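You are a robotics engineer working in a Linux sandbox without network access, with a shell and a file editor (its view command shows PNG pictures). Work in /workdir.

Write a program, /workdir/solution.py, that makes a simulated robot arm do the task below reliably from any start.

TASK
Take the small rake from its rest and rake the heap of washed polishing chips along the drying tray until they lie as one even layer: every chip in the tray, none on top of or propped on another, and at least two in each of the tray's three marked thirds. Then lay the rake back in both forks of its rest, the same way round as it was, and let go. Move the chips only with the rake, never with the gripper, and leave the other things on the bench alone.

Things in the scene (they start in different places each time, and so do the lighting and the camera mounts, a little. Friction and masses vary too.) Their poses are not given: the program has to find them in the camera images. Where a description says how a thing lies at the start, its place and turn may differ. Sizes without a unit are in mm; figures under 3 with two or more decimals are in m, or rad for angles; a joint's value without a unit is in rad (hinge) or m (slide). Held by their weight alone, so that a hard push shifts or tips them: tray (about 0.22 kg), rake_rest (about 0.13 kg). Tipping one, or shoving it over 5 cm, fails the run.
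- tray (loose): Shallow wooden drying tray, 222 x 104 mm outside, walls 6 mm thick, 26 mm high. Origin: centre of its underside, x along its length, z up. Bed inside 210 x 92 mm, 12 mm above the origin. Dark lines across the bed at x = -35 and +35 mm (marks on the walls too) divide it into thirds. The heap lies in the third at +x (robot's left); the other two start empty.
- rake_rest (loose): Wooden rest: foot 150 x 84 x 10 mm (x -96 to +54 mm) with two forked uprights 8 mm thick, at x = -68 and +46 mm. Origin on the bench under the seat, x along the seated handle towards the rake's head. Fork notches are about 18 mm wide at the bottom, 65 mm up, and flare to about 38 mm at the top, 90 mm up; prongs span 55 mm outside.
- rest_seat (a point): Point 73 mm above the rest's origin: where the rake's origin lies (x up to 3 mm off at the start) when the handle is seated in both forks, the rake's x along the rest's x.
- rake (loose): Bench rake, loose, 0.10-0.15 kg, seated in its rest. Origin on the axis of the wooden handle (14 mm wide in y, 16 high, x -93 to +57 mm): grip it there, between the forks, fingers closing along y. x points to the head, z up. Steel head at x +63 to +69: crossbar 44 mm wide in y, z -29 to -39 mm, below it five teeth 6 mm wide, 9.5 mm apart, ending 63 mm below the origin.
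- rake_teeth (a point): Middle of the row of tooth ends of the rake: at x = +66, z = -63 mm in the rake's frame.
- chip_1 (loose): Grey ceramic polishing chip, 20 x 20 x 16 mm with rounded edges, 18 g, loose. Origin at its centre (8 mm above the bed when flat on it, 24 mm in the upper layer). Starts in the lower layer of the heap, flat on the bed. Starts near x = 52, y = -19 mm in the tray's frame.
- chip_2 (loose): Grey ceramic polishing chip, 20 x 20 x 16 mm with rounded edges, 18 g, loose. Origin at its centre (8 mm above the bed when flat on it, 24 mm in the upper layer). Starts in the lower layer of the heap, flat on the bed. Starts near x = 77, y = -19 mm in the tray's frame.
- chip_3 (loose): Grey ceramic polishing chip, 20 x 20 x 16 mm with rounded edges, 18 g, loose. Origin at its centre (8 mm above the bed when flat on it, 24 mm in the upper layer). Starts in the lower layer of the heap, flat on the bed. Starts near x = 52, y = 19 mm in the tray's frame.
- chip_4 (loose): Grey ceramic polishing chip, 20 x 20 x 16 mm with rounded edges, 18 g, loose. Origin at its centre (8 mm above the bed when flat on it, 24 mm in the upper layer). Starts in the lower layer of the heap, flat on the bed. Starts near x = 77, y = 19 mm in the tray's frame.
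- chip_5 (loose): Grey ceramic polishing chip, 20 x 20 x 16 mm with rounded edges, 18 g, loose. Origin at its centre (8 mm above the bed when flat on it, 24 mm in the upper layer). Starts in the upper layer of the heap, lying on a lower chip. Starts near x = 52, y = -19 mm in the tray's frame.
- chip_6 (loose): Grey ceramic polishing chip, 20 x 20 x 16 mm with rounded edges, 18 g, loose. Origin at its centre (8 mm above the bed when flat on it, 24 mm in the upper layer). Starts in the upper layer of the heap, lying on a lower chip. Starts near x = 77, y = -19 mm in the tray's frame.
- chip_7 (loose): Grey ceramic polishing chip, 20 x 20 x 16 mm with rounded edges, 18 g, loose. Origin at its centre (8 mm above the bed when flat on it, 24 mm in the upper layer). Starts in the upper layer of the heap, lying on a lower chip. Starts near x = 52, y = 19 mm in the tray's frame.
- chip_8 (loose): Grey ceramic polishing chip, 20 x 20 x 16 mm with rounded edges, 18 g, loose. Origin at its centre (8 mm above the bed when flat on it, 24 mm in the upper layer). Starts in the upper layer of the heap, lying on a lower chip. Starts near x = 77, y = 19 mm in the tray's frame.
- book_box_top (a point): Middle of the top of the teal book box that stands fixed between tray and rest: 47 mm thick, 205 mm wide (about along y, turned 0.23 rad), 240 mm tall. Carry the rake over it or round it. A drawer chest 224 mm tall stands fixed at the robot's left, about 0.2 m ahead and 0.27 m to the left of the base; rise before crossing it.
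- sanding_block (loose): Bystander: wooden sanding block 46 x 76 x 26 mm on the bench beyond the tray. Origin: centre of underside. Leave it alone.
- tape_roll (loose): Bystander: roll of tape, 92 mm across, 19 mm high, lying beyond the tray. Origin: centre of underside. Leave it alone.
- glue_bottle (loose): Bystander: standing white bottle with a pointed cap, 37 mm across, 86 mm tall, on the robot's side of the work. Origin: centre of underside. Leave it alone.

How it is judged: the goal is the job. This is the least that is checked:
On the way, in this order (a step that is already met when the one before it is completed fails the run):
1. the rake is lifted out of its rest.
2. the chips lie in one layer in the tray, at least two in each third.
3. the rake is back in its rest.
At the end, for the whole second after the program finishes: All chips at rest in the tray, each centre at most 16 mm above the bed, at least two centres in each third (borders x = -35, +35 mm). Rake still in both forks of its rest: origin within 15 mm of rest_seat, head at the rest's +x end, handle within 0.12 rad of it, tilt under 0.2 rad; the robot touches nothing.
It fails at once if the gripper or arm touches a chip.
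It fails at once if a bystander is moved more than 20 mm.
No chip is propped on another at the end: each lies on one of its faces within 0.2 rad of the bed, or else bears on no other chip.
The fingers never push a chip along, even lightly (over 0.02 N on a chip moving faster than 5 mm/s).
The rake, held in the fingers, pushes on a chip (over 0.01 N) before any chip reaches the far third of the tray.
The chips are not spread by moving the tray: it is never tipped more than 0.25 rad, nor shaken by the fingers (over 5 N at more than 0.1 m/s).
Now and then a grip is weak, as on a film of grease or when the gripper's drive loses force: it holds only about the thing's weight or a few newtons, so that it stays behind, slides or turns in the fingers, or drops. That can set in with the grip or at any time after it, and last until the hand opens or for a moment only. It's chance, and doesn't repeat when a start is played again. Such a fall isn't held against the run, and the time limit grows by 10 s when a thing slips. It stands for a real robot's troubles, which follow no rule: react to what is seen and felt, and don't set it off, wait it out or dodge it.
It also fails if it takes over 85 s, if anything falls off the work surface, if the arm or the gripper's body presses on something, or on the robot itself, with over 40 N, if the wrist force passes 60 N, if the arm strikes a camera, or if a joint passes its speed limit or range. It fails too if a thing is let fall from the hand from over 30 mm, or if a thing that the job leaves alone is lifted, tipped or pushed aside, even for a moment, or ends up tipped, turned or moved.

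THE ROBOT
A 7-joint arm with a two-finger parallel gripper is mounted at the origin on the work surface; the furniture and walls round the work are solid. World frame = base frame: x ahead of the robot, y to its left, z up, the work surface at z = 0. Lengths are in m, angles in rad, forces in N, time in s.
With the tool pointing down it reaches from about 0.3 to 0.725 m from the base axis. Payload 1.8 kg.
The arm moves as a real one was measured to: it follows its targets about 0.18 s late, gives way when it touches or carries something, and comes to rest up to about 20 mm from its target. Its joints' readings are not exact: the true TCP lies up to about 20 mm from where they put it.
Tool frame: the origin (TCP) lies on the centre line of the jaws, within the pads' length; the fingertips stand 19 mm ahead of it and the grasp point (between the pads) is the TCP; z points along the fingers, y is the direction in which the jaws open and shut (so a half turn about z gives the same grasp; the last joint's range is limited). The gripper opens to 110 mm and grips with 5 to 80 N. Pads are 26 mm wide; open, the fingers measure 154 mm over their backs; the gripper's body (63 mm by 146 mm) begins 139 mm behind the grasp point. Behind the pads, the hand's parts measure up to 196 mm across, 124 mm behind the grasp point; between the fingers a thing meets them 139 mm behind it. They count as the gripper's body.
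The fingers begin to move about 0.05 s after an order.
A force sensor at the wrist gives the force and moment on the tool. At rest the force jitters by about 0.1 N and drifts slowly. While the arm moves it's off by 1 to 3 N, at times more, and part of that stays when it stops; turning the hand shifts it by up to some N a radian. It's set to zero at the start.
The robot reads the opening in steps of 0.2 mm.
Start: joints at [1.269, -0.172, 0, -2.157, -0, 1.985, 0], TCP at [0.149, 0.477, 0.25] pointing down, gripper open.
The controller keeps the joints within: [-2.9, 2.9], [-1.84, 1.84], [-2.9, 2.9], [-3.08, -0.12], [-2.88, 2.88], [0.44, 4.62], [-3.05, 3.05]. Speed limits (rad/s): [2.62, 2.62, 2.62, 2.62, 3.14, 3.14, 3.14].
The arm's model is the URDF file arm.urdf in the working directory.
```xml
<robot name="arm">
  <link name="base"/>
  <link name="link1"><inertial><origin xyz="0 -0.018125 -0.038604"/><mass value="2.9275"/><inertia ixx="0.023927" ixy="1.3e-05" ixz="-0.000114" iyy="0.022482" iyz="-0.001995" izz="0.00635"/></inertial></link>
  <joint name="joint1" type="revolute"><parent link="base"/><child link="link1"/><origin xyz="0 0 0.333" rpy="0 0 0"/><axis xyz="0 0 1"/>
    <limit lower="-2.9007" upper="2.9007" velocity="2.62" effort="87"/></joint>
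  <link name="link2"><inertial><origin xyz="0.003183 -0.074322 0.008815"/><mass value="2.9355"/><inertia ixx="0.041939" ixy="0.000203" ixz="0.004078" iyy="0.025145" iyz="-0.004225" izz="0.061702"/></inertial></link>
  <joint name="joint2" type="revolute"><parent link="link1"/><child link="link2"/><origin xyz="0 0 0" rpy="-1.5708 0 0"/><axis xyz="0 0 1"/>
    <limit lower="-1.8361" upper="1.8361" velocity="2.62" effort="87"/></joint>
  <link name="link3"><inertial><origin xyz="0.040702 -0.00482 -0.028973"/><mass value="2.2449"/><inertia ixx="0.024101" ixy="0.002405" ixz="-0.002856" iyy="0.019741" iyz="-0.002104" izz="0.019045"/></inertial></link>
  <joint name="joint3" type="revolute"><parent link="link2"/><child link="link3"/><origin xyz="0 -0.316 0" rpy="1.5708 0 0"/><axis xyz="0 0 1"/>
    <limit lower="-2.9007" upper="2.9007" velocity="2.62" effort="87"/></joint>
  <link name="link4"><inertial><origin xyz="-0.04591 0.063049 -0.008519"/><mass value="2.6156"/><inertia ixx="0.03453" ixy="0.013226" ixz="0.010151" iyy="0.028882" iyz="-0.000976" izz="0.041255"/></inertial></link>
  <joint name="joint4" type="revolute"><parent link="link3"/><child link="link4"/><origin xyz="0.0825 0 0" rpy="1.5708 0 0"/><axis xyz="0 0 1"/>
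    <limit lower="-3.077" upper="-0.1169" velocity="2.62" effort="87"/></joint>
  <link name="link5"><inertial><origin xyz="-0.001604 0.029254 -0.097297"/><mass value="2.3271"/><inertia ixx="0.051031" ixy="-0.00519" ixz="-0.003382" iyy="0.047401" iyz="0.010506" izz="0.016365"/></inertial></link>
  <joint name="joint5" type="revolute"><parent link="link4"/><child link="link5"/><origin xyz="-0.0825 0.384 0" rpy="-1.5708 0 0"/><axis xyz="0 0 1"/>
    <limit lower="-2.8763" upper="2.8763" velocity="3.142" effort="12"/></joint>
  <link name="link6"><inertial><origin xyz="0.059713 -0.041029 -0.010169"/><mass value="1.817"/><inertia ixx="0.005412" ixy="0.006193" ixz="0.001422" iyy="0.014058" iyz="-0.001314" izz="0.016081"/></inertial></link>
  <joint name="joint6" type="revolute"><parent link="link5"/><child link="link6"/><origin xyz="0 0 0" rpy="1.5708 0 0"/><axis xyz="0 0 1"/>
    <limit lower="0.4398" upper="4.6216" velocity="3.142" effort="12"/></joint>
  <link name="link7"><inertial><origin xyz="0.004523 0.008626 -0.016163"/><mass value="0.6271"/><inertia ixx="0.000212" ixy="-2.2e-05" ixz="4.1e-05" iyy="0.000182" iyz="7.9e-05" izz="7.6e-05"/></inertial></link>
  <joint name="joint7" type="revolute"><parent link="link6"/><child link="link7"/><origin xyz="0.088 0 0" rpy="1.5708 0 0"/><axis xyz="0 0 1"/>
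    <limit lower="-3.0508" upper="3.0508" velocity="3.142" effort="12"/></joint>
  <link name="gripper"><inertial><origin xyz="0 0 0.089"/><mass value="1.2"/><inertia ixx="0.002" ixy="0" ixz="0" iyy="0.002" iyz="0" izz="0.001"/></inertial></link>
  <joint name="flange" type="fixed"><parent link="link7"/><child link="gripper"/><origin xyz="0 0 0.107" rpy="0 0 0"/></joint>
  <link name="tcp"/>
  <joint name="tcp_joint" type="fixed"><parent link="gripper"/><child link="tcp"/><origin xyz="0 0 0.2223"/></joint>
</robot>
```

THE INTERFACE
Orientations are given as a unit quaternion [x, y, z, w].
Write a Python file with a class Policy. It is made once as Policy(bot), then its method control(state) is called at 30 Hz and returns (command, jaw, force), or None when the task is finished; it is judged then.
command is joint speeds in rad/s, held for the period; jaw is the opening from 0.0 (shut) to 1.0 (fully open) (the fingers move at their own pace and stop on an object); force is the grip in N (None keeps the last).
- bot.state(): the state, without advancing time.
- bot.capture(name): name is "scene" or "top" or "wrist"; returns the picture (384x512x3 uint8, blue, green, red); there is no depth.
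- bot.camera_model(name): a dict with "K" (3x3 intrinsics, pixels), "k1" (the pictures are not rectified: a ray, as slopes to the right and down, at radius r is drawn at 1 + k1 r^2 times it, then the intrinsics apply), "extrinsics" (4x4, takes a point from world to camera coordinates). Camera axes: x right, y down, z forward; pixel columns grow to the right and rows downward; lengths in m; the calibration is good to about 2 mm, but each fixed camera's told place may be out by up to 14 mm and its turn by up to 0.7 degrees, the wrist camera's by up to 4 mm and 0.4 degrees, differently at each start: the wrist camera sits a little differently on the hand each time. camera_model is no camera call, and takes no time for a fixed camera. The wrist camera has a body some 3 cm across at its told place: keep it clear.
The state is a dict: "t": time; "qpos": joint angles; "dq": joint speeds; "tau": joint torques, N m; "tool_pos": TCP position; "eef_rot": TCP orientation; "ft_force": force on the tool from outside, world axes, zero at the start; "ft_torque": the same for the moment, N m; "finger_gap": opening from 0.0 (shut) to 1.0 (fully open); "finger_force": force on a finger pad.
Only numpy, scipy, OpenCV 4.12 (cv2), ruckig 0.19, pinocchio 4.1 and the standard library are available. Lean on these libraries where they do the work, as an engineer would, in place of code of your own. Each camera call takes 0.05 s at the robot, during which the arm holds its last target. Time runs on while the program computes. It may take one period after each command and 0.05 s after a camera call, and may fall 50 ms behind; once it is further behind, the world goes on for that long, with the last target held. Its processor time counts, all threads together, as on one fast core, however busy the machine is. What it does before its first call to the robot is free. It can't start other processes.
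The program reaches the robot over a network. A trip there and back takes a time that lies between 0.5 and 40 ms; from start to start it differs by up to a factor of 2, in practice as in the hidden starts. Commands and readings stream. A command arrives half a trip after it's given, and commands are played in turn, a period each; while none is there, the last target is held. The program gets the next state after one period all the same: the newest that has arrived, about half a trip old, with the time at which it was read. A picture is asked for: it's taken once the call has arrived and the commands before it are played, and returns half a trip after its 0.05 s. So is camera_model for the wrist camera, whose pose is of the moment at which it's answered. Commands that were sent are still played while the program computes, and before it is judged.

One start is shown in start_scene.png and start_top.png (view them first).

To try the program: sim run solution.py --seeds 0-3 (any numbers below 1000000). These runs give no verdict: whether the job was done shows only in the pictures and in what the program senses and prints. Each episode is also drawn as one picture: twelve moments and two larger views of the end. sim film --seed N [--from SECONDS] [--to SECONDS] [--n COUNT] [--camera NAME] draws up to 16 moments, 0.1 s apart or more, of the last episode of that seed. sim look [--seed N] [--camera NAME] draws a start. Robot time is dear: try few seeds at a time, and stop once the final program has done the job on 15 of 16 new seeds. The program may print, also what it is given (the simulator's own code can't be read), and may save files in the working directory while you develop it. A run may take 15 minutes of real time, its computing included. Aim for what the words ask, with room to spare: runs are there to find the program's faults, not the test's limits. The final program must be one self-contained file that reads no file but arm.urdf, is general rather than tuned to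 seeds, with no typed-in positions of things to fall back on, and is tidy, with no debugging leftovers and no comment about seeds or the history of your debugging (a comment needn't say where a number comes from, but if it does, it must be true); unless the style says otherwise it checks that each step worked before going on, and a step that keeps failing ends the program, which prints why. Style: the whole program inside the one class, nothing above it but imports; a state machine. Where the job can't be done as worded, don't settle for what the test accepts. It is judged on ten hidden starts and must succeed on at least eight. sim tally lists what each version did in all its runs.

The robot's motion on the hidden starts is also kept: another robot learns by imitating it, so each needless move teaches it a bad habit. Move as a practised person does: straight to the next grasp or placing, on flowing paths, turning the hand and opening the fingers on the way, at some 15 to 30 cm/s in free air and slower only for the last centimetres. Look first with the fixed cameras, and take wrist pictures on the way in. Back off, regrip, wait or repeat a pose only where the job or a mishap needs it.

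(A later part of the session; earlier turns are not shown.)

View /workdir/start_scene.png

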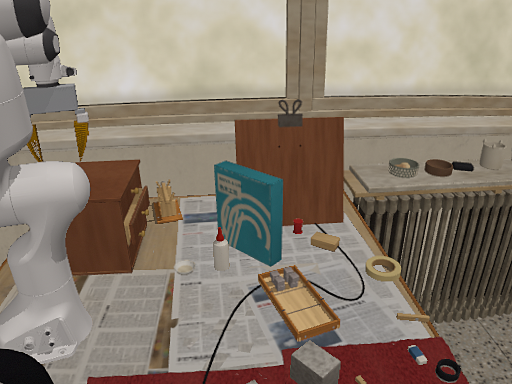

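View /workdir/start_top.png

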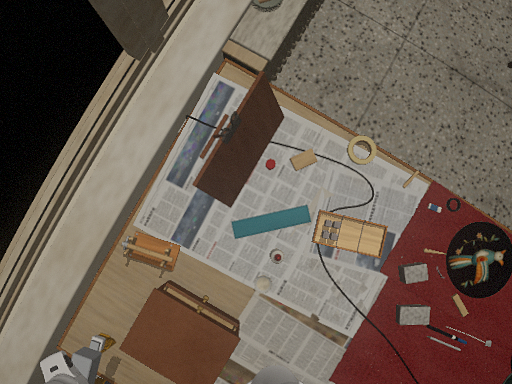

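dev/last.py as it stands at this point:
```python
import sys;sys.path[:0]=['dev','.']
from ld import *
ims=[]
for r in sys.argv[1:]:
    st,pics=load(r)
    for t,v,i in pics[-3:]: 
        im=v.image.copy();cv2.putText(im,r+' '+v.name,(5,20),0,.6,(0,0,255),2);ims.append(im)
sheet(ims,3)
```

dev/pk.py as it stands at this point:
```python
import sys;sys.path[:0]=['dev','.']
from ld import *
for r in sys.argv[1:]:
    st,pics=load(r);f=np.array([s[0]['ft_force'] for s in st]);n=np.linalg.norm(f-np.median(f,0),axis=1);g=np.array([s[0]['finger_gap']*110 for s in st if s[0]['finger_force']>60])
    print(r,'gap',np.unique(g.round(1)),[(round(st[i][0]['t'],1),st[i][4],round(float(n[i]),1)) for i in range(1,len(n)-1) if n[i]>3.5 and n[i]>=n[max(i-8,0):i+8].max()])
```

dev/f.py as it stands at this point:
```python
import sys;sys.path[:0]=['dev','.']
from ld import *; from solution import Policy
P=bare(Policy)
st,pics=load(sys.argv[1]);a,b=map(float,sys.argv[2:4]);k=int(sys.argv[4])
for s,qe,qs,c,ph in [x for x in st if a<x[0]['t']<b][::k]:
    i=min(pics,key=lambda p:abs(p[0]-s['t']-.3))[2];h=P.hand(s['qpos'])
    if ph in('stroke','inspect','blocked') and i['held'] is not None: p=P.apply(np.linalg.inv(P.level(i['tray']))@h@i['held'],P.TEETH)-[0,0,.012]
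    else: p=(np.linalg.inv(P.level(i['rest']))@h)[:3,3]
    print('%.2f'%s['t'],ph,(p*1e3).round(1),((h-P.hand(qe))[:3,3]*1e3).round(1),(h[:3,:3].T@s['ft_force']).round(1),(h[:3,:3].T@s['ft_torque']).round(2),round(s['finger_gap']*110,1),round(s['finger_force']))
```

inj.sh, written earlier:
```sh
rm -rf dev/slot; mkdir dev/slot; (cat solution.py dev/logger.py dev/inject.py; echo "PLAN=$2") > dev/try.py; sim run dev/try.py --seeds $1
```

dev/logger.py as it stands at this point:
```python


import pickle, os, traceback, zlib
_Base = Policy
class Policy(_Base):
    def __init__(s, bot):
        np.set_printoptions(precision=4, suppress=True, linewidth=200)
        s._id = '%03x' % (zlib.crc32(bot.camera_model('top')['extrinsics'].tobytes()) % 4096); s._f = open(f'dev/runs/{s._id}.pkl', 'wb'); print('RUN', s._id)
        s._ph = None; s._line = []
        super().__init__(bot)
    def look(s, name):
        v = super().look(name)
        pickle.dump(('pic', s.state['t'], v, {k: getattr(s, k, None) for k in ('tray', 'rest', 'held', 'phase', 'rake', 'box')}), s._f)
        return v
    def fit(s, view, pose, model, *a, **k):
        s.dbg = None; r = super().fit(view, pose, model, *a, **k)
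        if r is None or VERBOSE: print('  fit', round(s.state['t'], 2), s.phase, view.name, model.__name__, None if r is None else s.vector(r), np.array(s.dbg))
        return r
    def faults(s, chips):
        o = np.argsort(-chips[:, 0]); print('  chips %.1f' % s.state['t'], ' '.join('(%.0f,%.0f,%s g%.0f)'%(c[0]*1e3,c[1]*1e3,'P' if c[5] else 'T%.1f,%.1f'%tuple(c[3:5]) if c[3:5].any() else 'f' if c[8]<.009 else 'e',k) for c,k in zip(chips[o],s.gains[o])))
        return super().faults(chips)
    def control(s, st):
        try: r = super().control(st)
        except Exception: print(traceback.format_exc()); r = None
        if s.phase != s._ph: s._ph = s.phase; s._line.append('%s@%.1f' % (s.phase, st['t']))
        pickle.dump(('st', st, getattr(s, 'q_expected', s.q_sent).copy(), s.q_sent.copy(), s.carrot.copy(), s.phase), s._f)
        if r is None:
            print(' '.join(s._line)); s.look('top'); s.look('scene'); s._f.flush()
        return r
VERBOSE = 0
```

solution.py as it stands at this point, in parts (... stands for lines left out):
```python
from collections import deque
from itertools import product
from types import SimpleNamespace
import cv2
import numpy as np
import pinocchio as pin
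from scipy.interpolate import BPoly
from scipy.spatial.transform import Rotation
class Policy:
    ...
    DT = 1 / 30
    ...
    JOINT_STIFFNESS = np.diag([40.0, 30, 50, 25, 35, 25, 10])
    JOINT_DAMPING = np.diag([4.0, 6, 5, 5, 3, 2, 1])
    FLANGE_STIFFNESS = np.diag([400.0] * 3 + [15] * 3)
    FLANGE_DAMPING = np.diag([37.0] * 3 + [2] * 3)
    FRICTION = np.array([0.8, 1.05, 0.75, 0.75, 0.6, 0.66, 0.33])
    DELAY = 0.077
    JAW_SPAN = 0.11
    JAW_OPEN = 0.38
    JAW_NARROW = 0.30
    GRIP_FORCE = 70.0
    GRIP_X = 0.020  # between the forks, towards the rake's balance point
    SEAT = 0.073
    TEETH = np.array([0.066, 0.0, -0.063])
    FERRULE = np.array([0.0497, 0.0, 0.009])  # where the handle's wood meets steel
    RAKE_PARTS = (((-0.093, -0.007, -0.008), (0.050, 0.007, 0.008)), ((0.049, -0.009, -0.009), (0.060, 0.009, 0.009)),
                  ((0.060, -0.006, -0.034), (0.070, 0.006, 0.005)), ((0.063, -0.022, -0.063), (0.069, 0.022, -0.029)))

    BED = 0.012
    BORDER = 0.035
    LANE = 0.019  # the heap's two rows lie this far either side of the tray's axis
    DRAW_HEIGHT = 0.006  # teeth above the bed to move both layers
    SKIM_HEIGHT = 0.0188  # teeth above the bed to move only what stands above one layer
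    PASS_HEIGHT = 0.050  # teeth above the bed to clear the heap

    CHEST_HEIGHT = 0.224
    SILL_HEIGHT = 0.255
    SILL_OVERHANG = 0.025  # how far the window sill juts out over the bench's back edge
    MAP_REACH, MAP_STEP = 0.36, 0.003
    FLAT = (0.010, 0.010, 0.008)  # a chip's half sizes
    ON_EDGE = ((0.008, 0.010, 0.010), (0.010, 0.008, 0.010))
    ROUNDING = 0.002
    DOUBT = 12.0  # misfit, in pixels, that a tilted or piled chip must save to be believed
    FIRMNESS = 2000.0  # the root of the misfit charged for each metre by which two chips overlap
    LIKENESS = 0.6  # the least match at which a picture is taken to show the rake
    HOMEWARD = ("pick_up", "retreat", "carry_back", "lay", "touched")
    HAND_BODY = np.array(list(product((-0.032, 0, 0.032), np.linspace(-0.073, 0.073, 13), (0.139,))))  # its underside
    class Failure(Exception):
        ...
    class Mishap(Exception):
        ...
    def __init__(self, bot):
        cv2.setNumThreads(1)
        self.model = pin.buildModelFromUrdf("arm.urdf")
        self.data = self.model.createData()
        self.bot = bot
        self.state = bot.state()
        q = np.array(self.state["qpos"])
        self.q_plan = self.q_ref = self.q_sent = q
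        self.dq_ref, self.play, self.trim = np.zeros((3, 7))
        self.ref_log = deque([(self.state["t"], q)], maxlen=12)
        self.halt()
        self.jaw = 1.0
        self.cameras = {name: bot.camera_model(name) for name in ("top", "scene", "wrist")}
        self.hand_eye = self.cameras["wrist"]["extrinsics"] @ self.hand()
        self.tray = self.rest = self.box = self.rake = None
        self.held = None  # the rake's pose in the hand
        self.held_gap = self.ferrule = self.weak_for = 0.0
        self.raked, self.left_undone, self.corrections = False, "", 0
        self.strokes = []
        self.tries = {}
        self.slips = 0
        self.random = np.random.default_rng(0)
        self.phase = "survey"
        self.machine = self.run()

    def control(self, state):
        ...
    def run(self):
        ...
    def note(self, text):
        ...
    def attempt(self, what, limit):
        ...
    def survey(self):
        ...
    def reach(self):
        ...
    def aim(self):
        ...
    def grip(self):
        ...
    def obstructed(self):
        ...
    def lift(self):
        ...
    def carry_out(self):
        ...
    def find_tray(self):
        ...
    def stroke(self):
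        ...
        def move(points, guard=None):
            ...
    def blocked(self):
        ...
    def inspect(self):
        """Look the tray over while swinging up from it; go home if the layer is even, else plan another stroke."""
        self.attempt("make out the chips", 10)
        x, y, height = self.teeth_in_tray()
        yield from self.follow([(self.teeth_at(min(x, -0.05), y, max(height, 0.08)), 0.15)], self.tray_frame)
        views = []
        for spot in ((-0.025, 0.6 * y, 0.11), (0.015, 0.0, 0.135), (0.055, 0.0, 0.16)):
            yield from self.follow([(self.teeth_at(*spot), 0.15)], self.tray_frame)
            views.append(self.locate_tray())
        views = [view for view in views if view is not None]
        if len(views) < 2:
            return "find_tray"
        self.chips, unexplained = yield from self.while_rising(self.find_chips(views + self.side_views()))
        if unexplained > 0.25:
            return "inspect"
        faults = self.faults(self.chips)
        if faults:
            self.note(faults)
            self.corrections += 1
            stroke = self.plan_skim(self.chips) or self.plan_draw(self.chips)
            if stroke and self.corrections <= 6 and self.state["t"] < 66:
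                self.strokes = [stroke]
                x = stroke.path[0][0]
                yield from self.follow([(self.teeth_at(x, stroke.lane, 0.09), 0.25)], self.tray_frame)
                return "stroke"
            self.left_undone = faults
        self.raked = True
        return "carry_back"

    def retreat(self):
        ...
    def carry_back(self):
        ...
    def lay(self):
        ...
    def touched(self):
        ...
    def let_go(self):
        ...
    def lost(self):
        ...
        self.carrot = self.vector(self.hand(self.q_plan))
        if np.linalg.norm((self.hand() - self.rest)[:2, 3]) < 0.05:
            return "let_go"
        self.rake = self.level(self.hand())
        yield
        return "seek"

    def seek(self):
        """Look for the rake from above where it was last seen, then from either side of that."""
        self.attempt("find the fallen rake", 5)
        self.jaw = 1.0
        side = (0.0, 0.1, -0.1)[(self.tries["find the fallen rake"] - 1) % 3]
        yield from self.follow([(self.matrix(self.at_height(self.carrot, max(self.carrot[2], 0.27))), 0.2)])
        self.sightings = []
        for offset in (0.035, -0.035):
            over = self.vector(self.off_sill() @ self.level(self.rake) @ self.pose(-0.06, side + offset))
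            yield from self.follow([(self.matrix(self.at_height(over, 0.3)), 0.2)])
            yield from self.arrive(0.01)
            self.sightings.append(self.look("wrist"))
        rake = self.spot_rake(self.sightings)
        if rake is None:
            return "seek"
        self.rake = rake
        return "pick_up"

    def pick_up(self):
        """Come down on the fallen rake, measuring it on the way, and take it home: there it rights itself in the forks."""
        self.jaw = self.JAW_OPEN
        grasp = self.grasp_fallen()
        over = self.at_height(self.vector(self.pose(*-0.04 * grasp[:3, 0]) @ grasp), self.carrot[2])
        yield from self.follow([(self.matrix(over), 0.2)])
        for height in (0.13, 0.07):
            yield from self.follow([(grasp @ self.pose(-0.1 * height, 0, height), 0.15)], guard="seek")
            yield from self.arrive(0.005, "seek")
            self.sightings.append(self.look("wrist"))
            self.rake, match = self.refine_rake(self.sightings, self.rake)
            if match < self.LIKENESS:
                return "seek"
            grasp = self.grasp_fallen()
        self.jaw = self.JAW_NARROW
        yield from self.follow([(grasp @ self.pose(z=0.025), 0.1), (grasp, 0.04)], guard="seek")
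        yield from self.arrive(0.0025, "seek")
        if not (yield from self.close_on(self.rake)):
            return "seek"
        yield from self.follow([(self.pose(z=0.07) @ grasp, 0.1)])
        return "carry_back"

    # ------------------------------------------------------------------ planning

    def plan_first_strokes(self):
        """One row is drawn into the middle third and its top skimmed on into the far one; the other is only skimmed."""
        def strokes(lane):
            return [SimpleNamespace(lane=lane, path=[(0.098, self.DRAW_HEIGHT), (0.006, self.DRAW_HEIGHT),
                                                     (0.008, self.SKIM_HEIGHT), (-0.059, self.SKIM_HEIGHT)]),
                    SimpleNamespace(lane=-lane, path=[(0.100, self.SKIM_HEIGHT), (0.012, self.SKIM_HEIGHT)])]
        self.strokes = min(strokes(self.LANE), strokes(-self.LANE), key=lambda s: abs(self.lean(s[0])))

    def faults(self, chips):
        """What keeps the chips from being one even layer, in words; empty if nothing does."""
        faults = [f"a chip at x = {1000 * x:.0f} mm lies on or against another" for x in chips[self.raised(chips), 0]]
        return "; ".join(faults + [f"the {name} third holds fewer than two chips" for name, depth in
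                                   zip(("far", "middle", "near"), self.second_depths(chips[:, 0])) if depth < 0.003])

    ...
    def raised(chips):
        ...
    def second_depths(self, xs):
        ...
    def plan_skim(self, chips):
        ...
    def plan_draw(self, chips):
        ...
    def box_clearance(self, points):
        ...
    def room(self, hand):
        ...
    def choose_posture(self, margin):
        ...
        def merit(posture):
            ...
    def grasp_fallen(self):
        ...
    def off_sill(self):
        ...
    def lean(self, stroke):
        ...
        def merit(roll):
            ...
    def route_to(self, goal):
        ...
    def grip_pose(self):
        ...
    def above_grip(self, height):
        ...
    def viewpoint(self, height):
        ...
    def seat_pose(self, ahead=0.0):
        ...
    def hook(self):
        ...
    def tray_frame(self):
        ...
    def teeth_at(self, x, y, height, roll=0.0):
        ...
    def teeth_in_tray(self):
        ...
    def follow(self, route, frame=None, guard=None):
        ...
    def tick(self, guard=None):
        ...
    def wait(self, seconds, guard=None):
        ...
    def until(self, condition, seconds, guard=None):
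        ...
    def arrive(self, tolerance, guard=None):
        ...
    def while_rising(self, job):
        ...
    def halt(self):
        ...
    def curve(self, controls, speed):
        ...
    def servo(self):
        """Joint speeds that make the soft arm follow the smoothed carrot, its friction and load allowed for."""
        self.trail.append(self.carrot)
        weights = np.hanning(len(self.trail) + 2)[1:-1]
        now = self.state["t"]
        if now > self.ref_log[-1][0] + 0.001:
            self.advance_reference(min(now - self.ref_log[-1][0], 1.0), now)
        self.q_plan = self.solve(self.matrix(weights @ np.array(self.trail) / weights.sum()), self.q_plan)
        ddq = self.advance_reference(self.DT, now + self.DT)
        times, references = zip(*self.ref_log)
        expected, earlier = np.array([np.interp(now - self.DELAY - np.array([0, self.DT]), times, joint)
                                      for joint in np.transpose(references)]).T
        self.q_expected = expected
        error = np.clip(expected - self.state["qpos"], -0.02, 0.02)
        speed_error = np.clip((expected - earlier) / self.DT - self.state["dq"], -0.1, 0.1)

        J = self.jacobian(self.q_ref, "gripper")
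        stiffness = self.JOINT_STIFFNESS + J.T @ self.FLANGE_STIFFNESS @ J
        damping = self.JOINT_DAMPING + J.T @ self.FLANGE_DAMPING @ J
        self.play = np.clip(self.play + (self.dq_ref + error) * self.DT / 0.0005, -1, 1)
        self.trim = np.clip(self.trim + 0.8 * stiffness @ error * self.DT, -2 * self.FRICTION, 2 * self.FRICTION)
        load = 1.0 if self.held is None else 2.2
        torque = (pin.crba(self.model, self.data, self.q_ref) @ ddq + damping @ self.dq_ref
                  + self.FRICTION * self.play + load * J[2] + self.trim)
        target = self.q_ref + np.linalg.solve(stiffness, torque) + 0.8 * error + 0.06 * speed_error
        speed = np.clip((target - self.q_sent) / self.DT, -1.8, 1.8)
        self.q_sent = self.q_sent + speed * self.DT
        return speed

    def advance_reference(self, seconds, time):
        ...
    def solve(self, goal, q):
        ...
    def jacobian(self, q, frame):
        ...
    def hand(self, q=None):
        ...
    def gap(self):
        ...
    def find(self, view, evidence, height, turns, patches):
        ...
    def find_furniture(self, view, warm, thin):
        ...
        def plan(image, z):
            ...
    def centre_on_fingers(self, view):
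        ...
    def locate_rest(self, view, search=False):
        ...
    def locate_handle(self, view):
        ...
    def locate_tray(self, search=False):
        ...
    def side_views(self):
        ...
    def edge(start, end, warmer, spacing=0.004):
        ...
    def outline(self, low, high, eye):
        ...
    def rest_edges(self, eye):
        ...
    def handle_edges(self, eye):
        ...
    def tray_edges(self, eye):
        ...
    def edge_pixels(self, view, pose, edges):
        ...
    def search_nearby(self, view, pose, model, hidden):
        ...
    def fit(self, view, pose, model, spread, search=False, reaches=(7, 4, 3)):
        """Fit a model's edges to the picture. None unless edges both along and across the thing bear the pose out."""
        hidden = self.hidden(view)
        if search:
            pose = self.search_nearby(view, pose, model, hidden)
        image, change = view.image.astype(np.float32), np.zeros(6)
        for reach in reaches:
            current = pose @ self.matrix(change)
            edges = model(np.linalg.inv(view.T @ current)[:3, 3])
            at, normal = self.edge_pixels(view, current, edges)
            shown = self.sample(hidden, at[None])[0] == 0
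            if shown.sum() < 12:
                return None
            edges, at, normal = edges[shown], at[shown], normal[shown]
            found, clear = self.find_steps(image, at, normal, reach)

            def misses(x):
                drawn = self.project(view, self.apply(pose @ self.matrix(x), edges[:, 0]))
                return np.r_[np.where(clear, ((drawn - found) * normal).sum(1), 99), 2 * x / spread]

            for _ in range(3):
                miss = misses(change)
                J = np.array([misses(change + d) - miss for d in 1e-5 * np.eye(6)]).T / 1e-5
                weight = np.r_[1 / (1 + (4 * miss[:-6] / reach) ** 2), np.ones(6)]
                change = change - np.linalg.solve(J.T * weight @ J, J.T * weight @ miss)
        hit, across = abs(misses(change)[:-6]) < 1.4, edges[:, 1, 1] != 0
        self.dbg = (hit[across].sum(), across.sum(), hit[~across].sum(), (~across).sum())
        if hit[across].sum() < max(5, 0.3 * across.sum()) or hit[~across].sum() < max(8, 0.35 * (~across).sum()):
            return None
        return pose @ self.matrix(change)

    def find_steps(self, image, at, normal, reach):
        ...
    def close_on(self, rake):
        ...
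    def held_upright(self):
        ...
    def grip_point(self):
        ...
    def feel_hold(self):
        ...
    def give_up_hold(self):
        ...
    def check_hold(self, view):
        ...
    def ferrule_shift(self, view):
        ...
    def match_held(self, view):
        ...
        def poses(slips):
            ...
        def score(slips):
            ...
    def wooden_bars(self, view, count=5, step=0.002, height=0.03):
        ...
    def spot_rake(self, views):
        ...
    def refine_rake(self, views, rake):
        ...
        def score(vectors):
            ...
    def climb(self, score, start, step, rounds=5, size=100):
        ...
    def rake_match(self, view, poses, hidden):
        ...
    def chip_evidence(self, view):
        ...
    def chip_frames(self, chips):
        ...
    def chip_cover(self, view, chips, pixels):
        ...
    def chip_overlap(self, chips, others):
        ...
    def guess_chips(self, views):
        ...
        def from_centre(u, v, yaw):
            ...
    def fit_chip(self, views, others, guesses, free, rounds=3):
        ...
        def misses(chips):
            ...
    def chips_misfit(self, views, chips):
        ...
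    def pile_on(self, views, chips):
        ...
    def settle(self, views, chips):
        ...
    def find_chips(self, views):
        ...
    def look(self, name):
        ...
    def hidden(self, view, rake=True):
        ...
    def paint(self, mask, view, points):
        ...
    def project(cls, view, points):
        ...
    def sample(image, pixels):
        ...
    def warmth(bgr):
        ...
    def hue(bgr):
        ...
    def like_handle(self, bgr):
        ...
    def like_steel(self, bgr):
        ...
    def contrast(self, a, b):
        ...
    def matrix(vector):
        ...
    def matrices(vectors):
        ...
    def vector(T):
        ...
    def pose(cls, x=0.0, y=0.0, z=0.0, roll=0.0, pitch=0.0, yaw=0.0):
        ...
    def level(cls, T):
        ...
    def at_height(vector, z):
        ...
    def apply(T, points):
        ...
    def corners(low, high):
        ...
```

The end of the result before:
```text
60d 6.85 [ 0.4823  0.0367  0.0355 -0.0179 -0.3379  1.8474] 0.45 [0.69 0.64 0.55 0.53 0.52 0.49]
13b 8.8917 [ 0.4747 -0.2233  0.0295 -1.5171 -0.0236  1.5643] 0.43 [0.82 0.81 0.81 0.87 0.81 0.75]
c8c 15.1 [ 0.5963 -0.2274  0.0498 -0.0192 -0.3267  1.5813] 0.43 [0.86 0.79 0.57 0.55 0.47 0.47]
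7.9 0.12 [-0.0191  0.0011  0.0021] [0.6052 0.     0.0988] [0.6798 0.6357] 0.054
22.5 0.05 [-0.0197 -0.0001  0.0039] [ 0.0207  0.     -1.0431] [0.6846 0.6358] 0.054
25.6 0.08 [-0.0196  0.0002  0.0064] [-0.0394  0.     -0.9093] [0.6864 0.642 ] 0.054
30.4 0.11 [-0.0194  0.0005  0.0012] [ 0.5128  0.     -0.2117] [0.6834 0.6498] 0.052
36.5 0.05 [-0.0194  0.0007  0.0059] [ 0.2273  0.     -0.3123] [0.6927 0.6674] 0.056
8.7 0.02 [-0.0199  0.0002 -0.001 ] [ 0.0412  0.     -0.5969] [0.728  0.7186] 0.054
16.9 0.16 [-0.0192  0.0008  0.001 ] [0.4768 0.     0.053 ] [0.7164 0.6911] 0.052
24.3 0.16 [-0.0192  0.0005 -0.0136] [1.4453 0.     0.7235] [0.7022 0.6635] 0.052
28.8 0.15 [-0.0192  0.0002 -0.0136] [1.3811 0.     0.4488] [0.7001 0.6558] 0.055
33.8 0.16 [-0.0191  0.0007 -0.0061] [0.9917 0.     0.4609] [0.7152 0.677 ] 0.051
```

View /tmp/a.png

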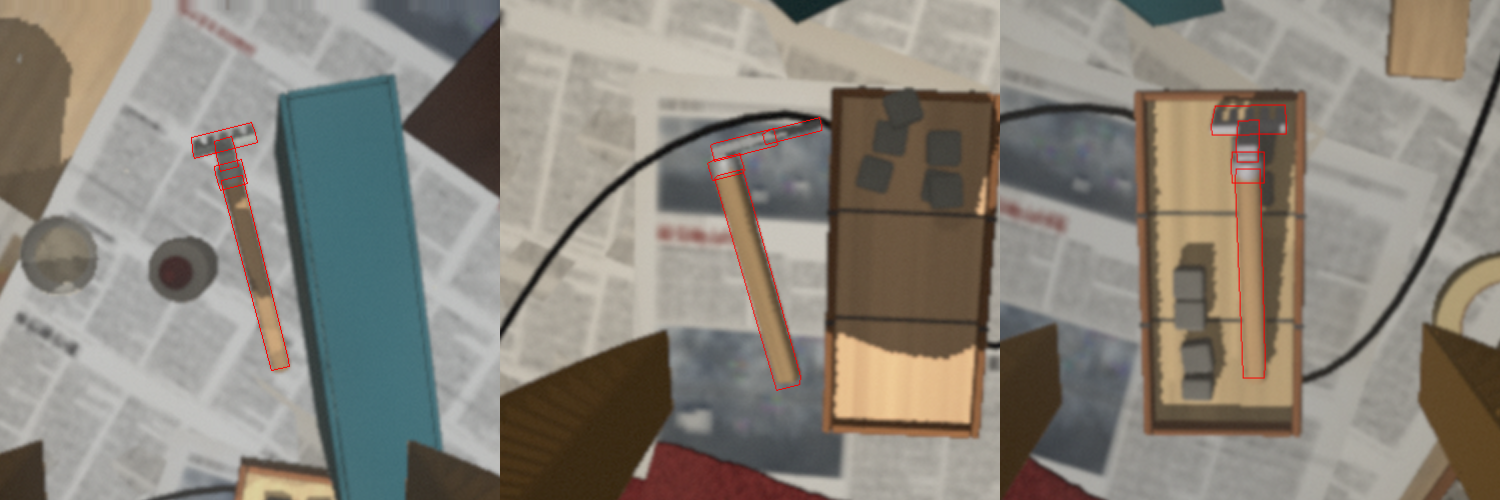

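```bash
cd /workdir && python3 - <<'E'
s=open('solution.py').read()
def rep(a,b,n=1):
    global s
    assert s.count(a)==n,(a,s.count(a))
    s=s.replace(a,b)
def between(a,b,new):
    global s
    i=s.index(a);j=s.index(b,i);s=s[:i]+new+s[j:]
rep("        self.q_expected = expected\n","")
between("        self.dbg = ","        if hit[across]","")
rep('''        self.chips, unexplained =''','''        chips, unexplained =''')
s=s.replace("self.chips)","chips)")
between("    def seek(self):","    # ------------------------------------------------------------------ planning",'''    def seek(self):
        """Look for the rake from two points above where it was last seen; failing that, further to either side."""
        self.attempt("find and pick up the fallen rake", 5)
        side = (0.0, 0.1, -0.1)[self.misses % 3]
        yield from self.follow([(self.matrix(self.at_height(self.carrot, max(self.carrot[2], 0.29))), 0.2)])
        self.jaw, self.sightings = 1.0, []
        for offset in (0.035, -0.035):
            over = self.vector(self.off_sill() @ self.level(self.rake) @ self.pose(-0.06, side + offset))
            yield from self.follow([(self.matrix(self.at_height(over, 0.3)), 0.2)])
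            yield from self.arrive(0.01)
            self.sightings.append(self.look("wrist"))
        rake = self.spot_rake(self.sightings)
        if rake is None:
            self.misses += 1
            return "seek"
        self.rake, self.misses = rake, 0
        return "pick_up"

    def pick_up(self):
        """Come down on the fallen rake, measuring it on the way, and take it home: it rights itself in the forks."""
        self.jaw = self.JAW_OPEN
        grasp = self.grasp_fallen()
        over = self.at_height(self.vector(grasp @ self.pose(-0.02, 0, 0.2)), self.carrot[2])
        yield from self.follow([(self.matrix(over), 0.2)])
        for height in (0.12, 0.06):
            yield from self.follow([(grasp @ self.pose(-0.1 * height, 0, height), 0.15)], guard="fumbled")
            yield from self.arrive(0.005, "fumbled")
            self.sightings.append(self.look("wrist"))
            self.rake, match = self.refine_rake(self.sightings[-3:], self.rake)
            if match < self.LIKENESS:
                return "seek"
            grasp = self.grasp_fallen()
        self.jaw = self.JAW_NARROW
        yield from self.follow([(grasp @ self.pose(z=0.025), 0.1), (grasp, 0.04)], guard="fumbled")
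        yield from self.arrive(0.0025, "fumbled")
        if not (yield from self.close_on(self.rake)):
            return "fumbled"
        if np.linalg.norm((self.rake - self.tray)[:2, 3]) < 0.22:  # its fall may have scattered the chips
            self.strokes, self.raked = [], False
        yield from self.follow([(self.pose(z=0.07) @ grasp, 0.1)])
        return "carry_back"

    def fumbled(self):
        """The fingers met something or missed the fallen rake's handle: let go and look again."""
        self.note("the fallen rake was not grasped")
        self.halt()
        self.jaw = self.JAW_NARROW
        yield from self.until(lambda: self.gap() > 0.028, 0.5)
        return "seek"

''')
between("        self.tray = self.rest = self.box","        self.random =",'''        self.tray = self.rest = self.box = self.box_by_tray = self.rake = None
        self.sill_normal = self.sill_distance = self.chest_distance = None
        self.posture = (0.0, 0.0)  # the hand's roll at the rest and its pitch on the handle
        self.handle_hue = self.hue(np.array(self.PALE_WOOD))
        self.held = None  # the rake's pose in the hand
        self.held_gap = self.ferrule = self.weak_for = 0.0
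        self.strokes, self.sightings = [], []
        self.raked, self.left_undone = False, ""
        self.tries = {}
        self.slips = self.corrections = self.misses = 0
''')
rep('''    BED = 0.012
''','''    BED = 0.012
''')
rep('''-0.029)))

''','''-0.029)))
    PALE_WOOD = (70.0, 96.0, 118.0)  # the handle's colour until it has been seen

''')
open('solution.py','w').write(s)
t=open('dev/logger.py').read()
t=t.replace(", np.array(s.dbg))",")").replace("s.dbg = None; ","").replace("s.gains[o]","o*0").replace(" g%.0f)'","%.0s)'").replace("getattr(s, 'q_expected', s.q_sent)","s.q_ref")
t=t.replace("    def control(s, st):","""    def refine_rake(s, views, rake):
        r = super().refine_rake(views, rake); print('  refine %.1f' % s.state['t'], s.vector(r[0]), round(r[1], 2)); return r
    def control(s, st):""")
open('dev/logger.py','w').write(t)
E
bash dev/inj.sh 22-25 "[('stroke',3.0,70,.14),('carry_out',.5,70,.14),('carry_back',.3,70,.14),('inspect',.6,70,.14)]"
```

```text
seed 22: ran (36.31 s, 4.33 s of it while the program computed)
  peaks (forces smoothed over 0.04 s; joint_speed as a share of its limit): {'wrist_N': 53.39, 'joint_speed': 0.58}
  printed:
    RUN f4d
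    INJECT ('carry_back', 0.3, 70, 0.14)
    11.6 s: the rake slipped in the fingers, its teeth by 5 mm
      chips 15.8 (78,-22,f) (53,-20,f) (26,-17,e) (12,-11,e) (-6,19,f) (-25,18,f) (-54,19,f) (-71,17,e)
    16.6 s: the rake is no longer in the fingers
      refine 18.4 [ 0.7066 -0.2408  0.0208 -1.9274  0.0059  1.9535] 0.69
      refine 18.4 [ 0.5654 -0.2884  0.0275 -1.6719 -0.091  -1.5456] 0.49
      refine 18.4 [ 0.5673 -0.2754  0.0481 -0.0088 -0.2692 -1.4849] 0.53
      refine 18.4 [ 0.5678 -0.2884  0.0286  1.5462 -0.0077 -1.4948] 0.53
      refine 18.4 [ 0.7051 -0.2401  0.0234  1.5537 -0.0583  1.9742] 0.56
      refine 18.4 [ 0.5711 -0.2772  0.0716 -0.0564  0.053  -1.526 ] 0.44
    20.1 s: the fallen rake was not grasped
      refine 22.9 [ 0.706  -0.2381  0.0218 -1.6814 -0.025   1.9712] 0.77
      refine 22.9 [ 0.7034 -0.2316  0.0255  1.742  -0.0727  1.9702] 0.56
      refine 22.9 [ 0.7038 -0.2329  0.0434  0.0902 -0.3458  1.9696] 0.51
      refine 22.9 [ 0.7259 -0.3784  0.019  -1.9135  0.0089  1.0327] 0.49
      refine 22.9 [ 0.7217 -0.3837  0.0207  1.5943 -0.0826  1.0722] 0.46
      refine 22.9 [ 0.7017 -0.241   0.0697 -0.1029 -0.0032  1.9683] 0.5
    24.1 s: the fallen rake was not grasped
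      refine 26.7 [ 0.6997 -0.2407  0.0316 -1.5655 -0.1769  1.952 ] 0.51
      refine 26.7 [ 0.6954 -0.2352  0.0738 -0.002   0.0895  1.9728] 0.49
      refine 26.7 [ 0.7015 -0.3971  0.0228  1.6505 -0.105  -2.1227] 0.45
      refine 26.7 [ 0.694  -0.229   0.0482  0.148  -0.3584  1.9864] 0.43
      refine 26.7 [ 0.6969 -0.2306  0.0239  1.6521  0.0063  1.9647] 0.48
      refine 26.7 [ 0.7333 -0.3462  0.0194  1.7662 -0.0205 -2.1376] 0.42
      refine 30.5 [ 0.7061 -0.2419  0.0207 -1.671  -0.0696  1.9752] 0.58
      refine 30.5 [ 0.7059 -0.2423  0.023  -1.6745 -0.0718  1.9737] 0.57
      refine 30.5 [ 0.7011 -0.2462  0.0703  0.1063  0.0066  1.9782] 0.48
      refine 30.5 [ 0.7004 -0.2465  0.0769  0.0592 -0.0506  1.9859] 0.47
      refine 30.5 [ 0.7016 -0.2392  0.0443 -0.0537 -0.3538  2.0297] 0.46
      refine 30.5 [ 0.7057 -0.2412  0.0286  1.5791 -0.0942  1.9662] 0.51
      refine 34.1 [ 0.7007 -0.222   0.046   0.086  -0.3152  1.9517] 0.52
      refine 34.1 [ 0.7033 -0.2297  0.0385 -1.7073 -0.0553  1.9607] 0.53
      refine 34.1 [ 0.7032 -0.2317  0.0327  1.9331  0.0005  1.9647] 0.54
      refine 34.1 [ 0.6974 -0.2129  0.0484  0.0165 -0.3456  1.9386] 0.5
      refine 34.1 [ 0.6312 -0.226   0.0699  0.059   0.0293 -0.8456] 0.46
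      refine 34.1 [ 0.7045 -0.2356  0.0266 -2.2219 -0.0361  1.9758] 0.54
    Stopped in state 'seek' at 34.1 s: could not find and pick up the fallen rake in 5 tries
    reach@0.0 aim@1.8 grip@2.5 lift@3.6 carry_out@4.1 stroke@7.1 inspect@13.8 carry_back@15.8 lost@16.6 seek@16.6 pick_up@18.4 seek@20.1 pick_up@22.8 seek@24.1
seed 23: ran (15.36 s, 0.91 s of it while the program computed)
  peaks (forces smoothed over 0.04 s; joint_speed as a share of its limit): {'wrist_N': 2.6, 'joint_speed': 0.46}
  printed:
    RUN f35
    INJECT ('stroke', 3.0, 70, 0.14)
    10.7 s: the hold is bad; regripping in the rest
    10.7 s: the rake is no longer in the fingers
      refine 13.1 [ 0.5787 -0.3291  0.057  -0.0189 -0.288   1.3355] 0.82
      refine 13.1 [ 0.5808 -0.3216  0.0692  0.0054 -0.0477  1.3229] 0.71
      refine 13.1 [ 0.5696 -0.3711  0.0306 -2.0477 -0.1087 -1.823 ] 0.52
      refine 13.1 [ 0.5699 -0.3697  0.03    1.5867 -0.0984 -1.8264] 0.47
      refine 13.1 [ 0.5695 -0.3665  0.0511 -0.1436 -0.3744 -1.7827] 0.53
      refine 13.1 [ 0.5673 -0.3709  0.026  -1.9444 -0.0821 -1.7585] 0.51
    Stopped in state 'pick_up' at 13.1 s: the rake lies where the fingers cannot get at it without touching something else
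    reach@0.0 aim@1.9 grip@2.5 lift@3.7 carry_out@4.2 stroke@7.3 retreat@10.7 lost@10.7 seek@10.8 pick_up@13.1
seed 24: ran (41.01 s, 1.22 s of it while the program computed)
  peaks (forces smoothed over 0.04 s; joint_speed as a share of its limit): {'wrist_N': 6.09, 'joint_speed': 0.51}
  printed:
    RUN 6f2
    INJECT ('inspect', 0.6, 70, 0.14)
    14.5 s: the rake is no longer in the fingers
      refine 16.5 [ 0.4702 -0.3555  0.0581 -0.0181 -0.2845  1.5513] 0.91
      refine 16.5 [ 0.4698 -0.3558  0.0542 -0.0261 -0.2883  1.5446] 0.9
      refine 16.5 [ 0.4705 -0.3504  0.062  -0.0161 -0.0435  1.5505] 0.71
      refine 16.5 [ 0.4701 -0.3615  0.0502 -1.5229 -0.0639  1.5398] 0.66
      refine 16.5 [ 0.4728 -0.3469  0.0737  0.0724  0.0652  1.5382] 0.65
      refine 16.5 [ 0.4702 -0.3625  0.0405 -1.6142  0.0358  1.5464] 0.64
      refine 19.2 [ 0.4697 -0.3548  0.0621 -0.016  -0.2787  1.5517] 0.84
      refine 20.1 [ 0.4691 -0.3527  0.0583 -0.0173 -0.284   1.5438] 0.83
      chips 34.9 (77,-20,f) (54,-23,f) (27,-16,e) (12,-15,e) (-5,22,f) (-25,19,f) (-50,18,e) (-67,16,e)
    reach@0.0 aim@1.8 grip@2.5 lift@3.6 carry_out@4.2 stroke@6.7 inspect@13.4 lost@14.5 seek@14.5 pick_up@16.5 carry_back@22.6 lay@25.6 let_go@27.2 aim@28.1 grip@28.6 lift@29.7 carry_out@30.3 inspect@33.1 carry_back@34.9 lay@37.0 let_go@38.6 done@39.6
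seed 25: ran (26.63 s, 0.12 s of it while the program computed)
  peaks (forces smoothed over 0.04 s; joint_speed as a share of its limit): {'wrist_N': 3.85, 'joint_speed': 0.27}
  printed:
    RUN c0a
    INJECT ('carry_out', 0.5, 70, 0.14)
    5.1 s: the rake is no longer in the fingers
      chips 20.3 (78,-18,f) (53,-22,f) (26,-20,f) (7,-19,e) (-4,17,f) (-24,22,f) (-48,27,e) (-65,21,e)
    reach@0.0 aim@1.8 grip@2.4 lift@3.5 carry_out@4.2 let_go@5.1 aim@6.7 grip@7.2 lift@8.3 carry_out@8.8 stroke@11.6 inspect@18.3 carry_back@20.3 lay@22.6 let_go@24.2 done@25.2
seed 22 drawn, picture: /workdir/pics/film_32_22.png
seed 23 drawn, picture: /workdir/pics/film_32_23.png
seed 24 drawn, picture: /workdir/pics/film_32_24.png
seed 25 drawn, picture: /workdir/pics/film_32_25.png
4 run
```

View /workdir/pics/film_32_22.png

```bash
cd /workdir && python3 dev/last.py f4d f35 6f2 c0a; python3 dev/pk.py f4d 6f2; python3 dev/f.py f4d 18 25 6
```

View /tmp/a.png

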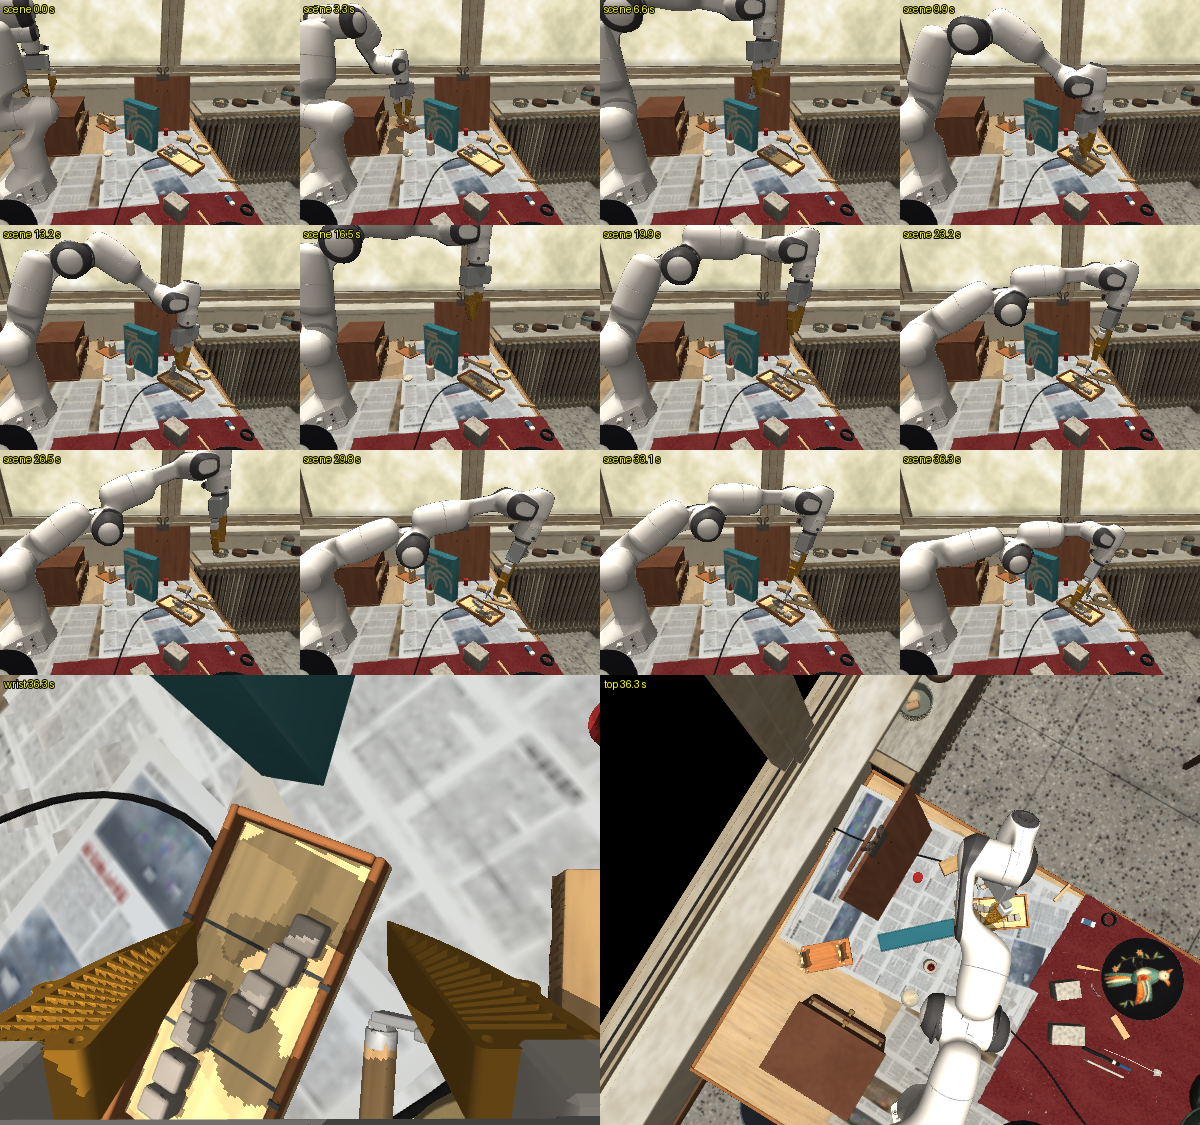

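```text
f4d gap [ 9.1  9.8 11.2] [(16.3, 'carry_back', 4.0), (16.9, 'seek', 4.8), (20.4, 'seek', 13.3), (20.8, 'seek', 10.0), (21.0, 'seek', 10.1), (22.0, 'seek', 6.4), (22.3, 'seek', 22.4), (22.8, 'seek', 9.2), (24.1, 'pick_up', 11.2), (24.7, 'seek', 7.0), (25.5, 'seek', 9.1), (26.4, 'seek', 9.2), (27.8, 'seek', 6.1), (28.2, 'seek', 10.1), (30.0, 'seek', 6.4), (31.7, 'seek', 7.4), (32.0, 'seek', 9.7), (32.8, 'seek', 11.9), (33.2, 'seek', 11.6), (33.8, 'seek', 12.8)]
6f2 gap [11.2] [(18.3, 'pick_up', 4.0), (23.6, 'carry_back', 3.6), (27.2, 'let_go', 7.5)]
18.02 seek [-516.5    4.6  298.8] [-15.8  -0.7   0. ] [ 0.2  1.9 -0.3] [0.18 0.14 0.02] 109.9 0
18.22 seek [-518.9  -23.8  301.5] [-22.5  -0.9   2.8] [-0.3  1.1  0.3] [0.07 0.14 0.  ] 109.9 0
19.29 pick_up [-524.2  -62.5  300.1] [ 2.3 -0.4  1.5] [-0.2  0.1 -0.1] [-0.01  0.15  0.01] 109.9 0
19.49 pick_up [-524.2  -62.3  299.5] [-4.1  3.4  0.8] [-0.2  0.   0.3] [-0.02  0.14  0.01] 53.3 0
19.69 pick_up [-533.1  -72.   299.3] [-20.4  12.8   0.4] [0.6 1.6 0.5] [0.17 0.05 0.02] 42.1 0
19.89 pick_up [-555.6  -95.7  295.7] [-27.4  15.6  -3. ] [-0.1 -0.3  4.7] [-0.05  0.2   0.01] 41.9 0
20.09 seek [-567.6 -100.2  235.9] [-36.3  14.5 -48. ] [-0.9  0.8 -6.9] [ 0.09  0.19 -0.01] 41.9 0
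20.29 seek [-593.1 -140.6  263.8] [ 40.5 -16.2  20.7] [-2.4 -1.2  0.3] [-0.32  0.45 -0.  ] 33.5 0
20.49 seek [-565.5  -95.5  291.5] [-5.1  2.2 25.5] [3.1 2.9 4.8] [ 0.35 -0.16  0.  ] 52.9 0
20.69 seek [-558.3  -77.8  224.3] [-27.4  23.1 -64. ] [ 1.5 -0.8 -8.6] [-0.07  0.12 -0.04] 107.8 0
20.89 seek [-591.6  -91.7  223.9] [-14.7  26.3 -67.4] [ 0.8 -0.6 -7.9] [-0.17  0.32 -0.03] 109.9 0
21.09 seek [-632.5  -96.2  299.6] [ 9.9  4.4 50.8] [-2.3 -1.   5.1] [-0.34  0.58 -0.  ] 109.9 0
21.29 seek [-633.1  -75.6  312.2] [-13.8   5.3  55.5] [-0.6  0.   1.2] [-0.01  0.36 -0.01] 109.9 0
21.49 seek [-640.4  -86.   310.2] [-3.2 -0.1 51.2] [-2.2 -1.1  1.4] [-0.29  0.53  0.01] 109.9 0
21.74 seek [-640.4  -88.4  306.5] [ 2.9 -1.5 55.6] [ 0.1 -0.   1.3] [0.03 0.14 0.02] 109.9 0
21.94 seek [-638.6  -88.1  304.6] [-7.  -3.6 40.5] [ 0.7  1.1 -4.2] [ 0.44 -0.14 -0.01] 109.9 0
22.14 seek [-660.2 -144.8  368.7] [ 82.5 -50.3 114.8] [-0.7  0.1 -4.4] [ 0.54 -0.1   0.03] 109.9 0
22.34 seek [-661.1 -198.6  454. ] [ 82.3 -36.6 184.2] [-6.9 -8.5 18.7] [-1.16  0.81  0.04] 109.9 0
22.54 seek [-620.3 -146.8  294.1] [22.9 -6.9 31.7] [-1.2  1.6  2.6] [ 0.17 -0.03  0.02] 109.9 0
22.74 seek [-602.7 -106.6  154.9] [ 50.8 -22.7  -3.8] [ 0.2  0.5 -9.5] [ 0.14  0.04 -0.03] 109.9 0
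23.82 pick_up [-596.9  -95.5  180.3] [ 78.8 -34.   76.1] [-3.1  0.5 -6.8] [-0.05  1.07 -0.02] 100.9 0
24.02 pick_up [-573.9  -73.2  246.9] [-9.9  3.7 67.9] [2.3 4.1 0.7] [ 0.17 -0.39 -0.  ] 44.5 0
24.23 seek [-588.7 -107.1  289.7] [ 8.  -2.3  6.2] [1.3 0.1 0.5] [ 0.03 -0.05 -0.  ] 39.7 0
24.43 seek [-587.8 -100.2  243.3] [ 18.4  -0.8 -47. ] [-0.9 -0.8 -9.5] [-0.1   0.34 -0.03] 103.0 0
24.62 seek [-591.6  -84.5  265.6] [ -9.4  18.4 -22.4] [ 1.8  1.5 -1.6] [ 0.02  0.02 -0.01] 109.9 0
24.82 seek [-620.   -87.6  287.1] [ 1.   9.8 35.8] [-0.3  0.8 -0.3] [0.14 0.32 0.01] 109.9 0
```

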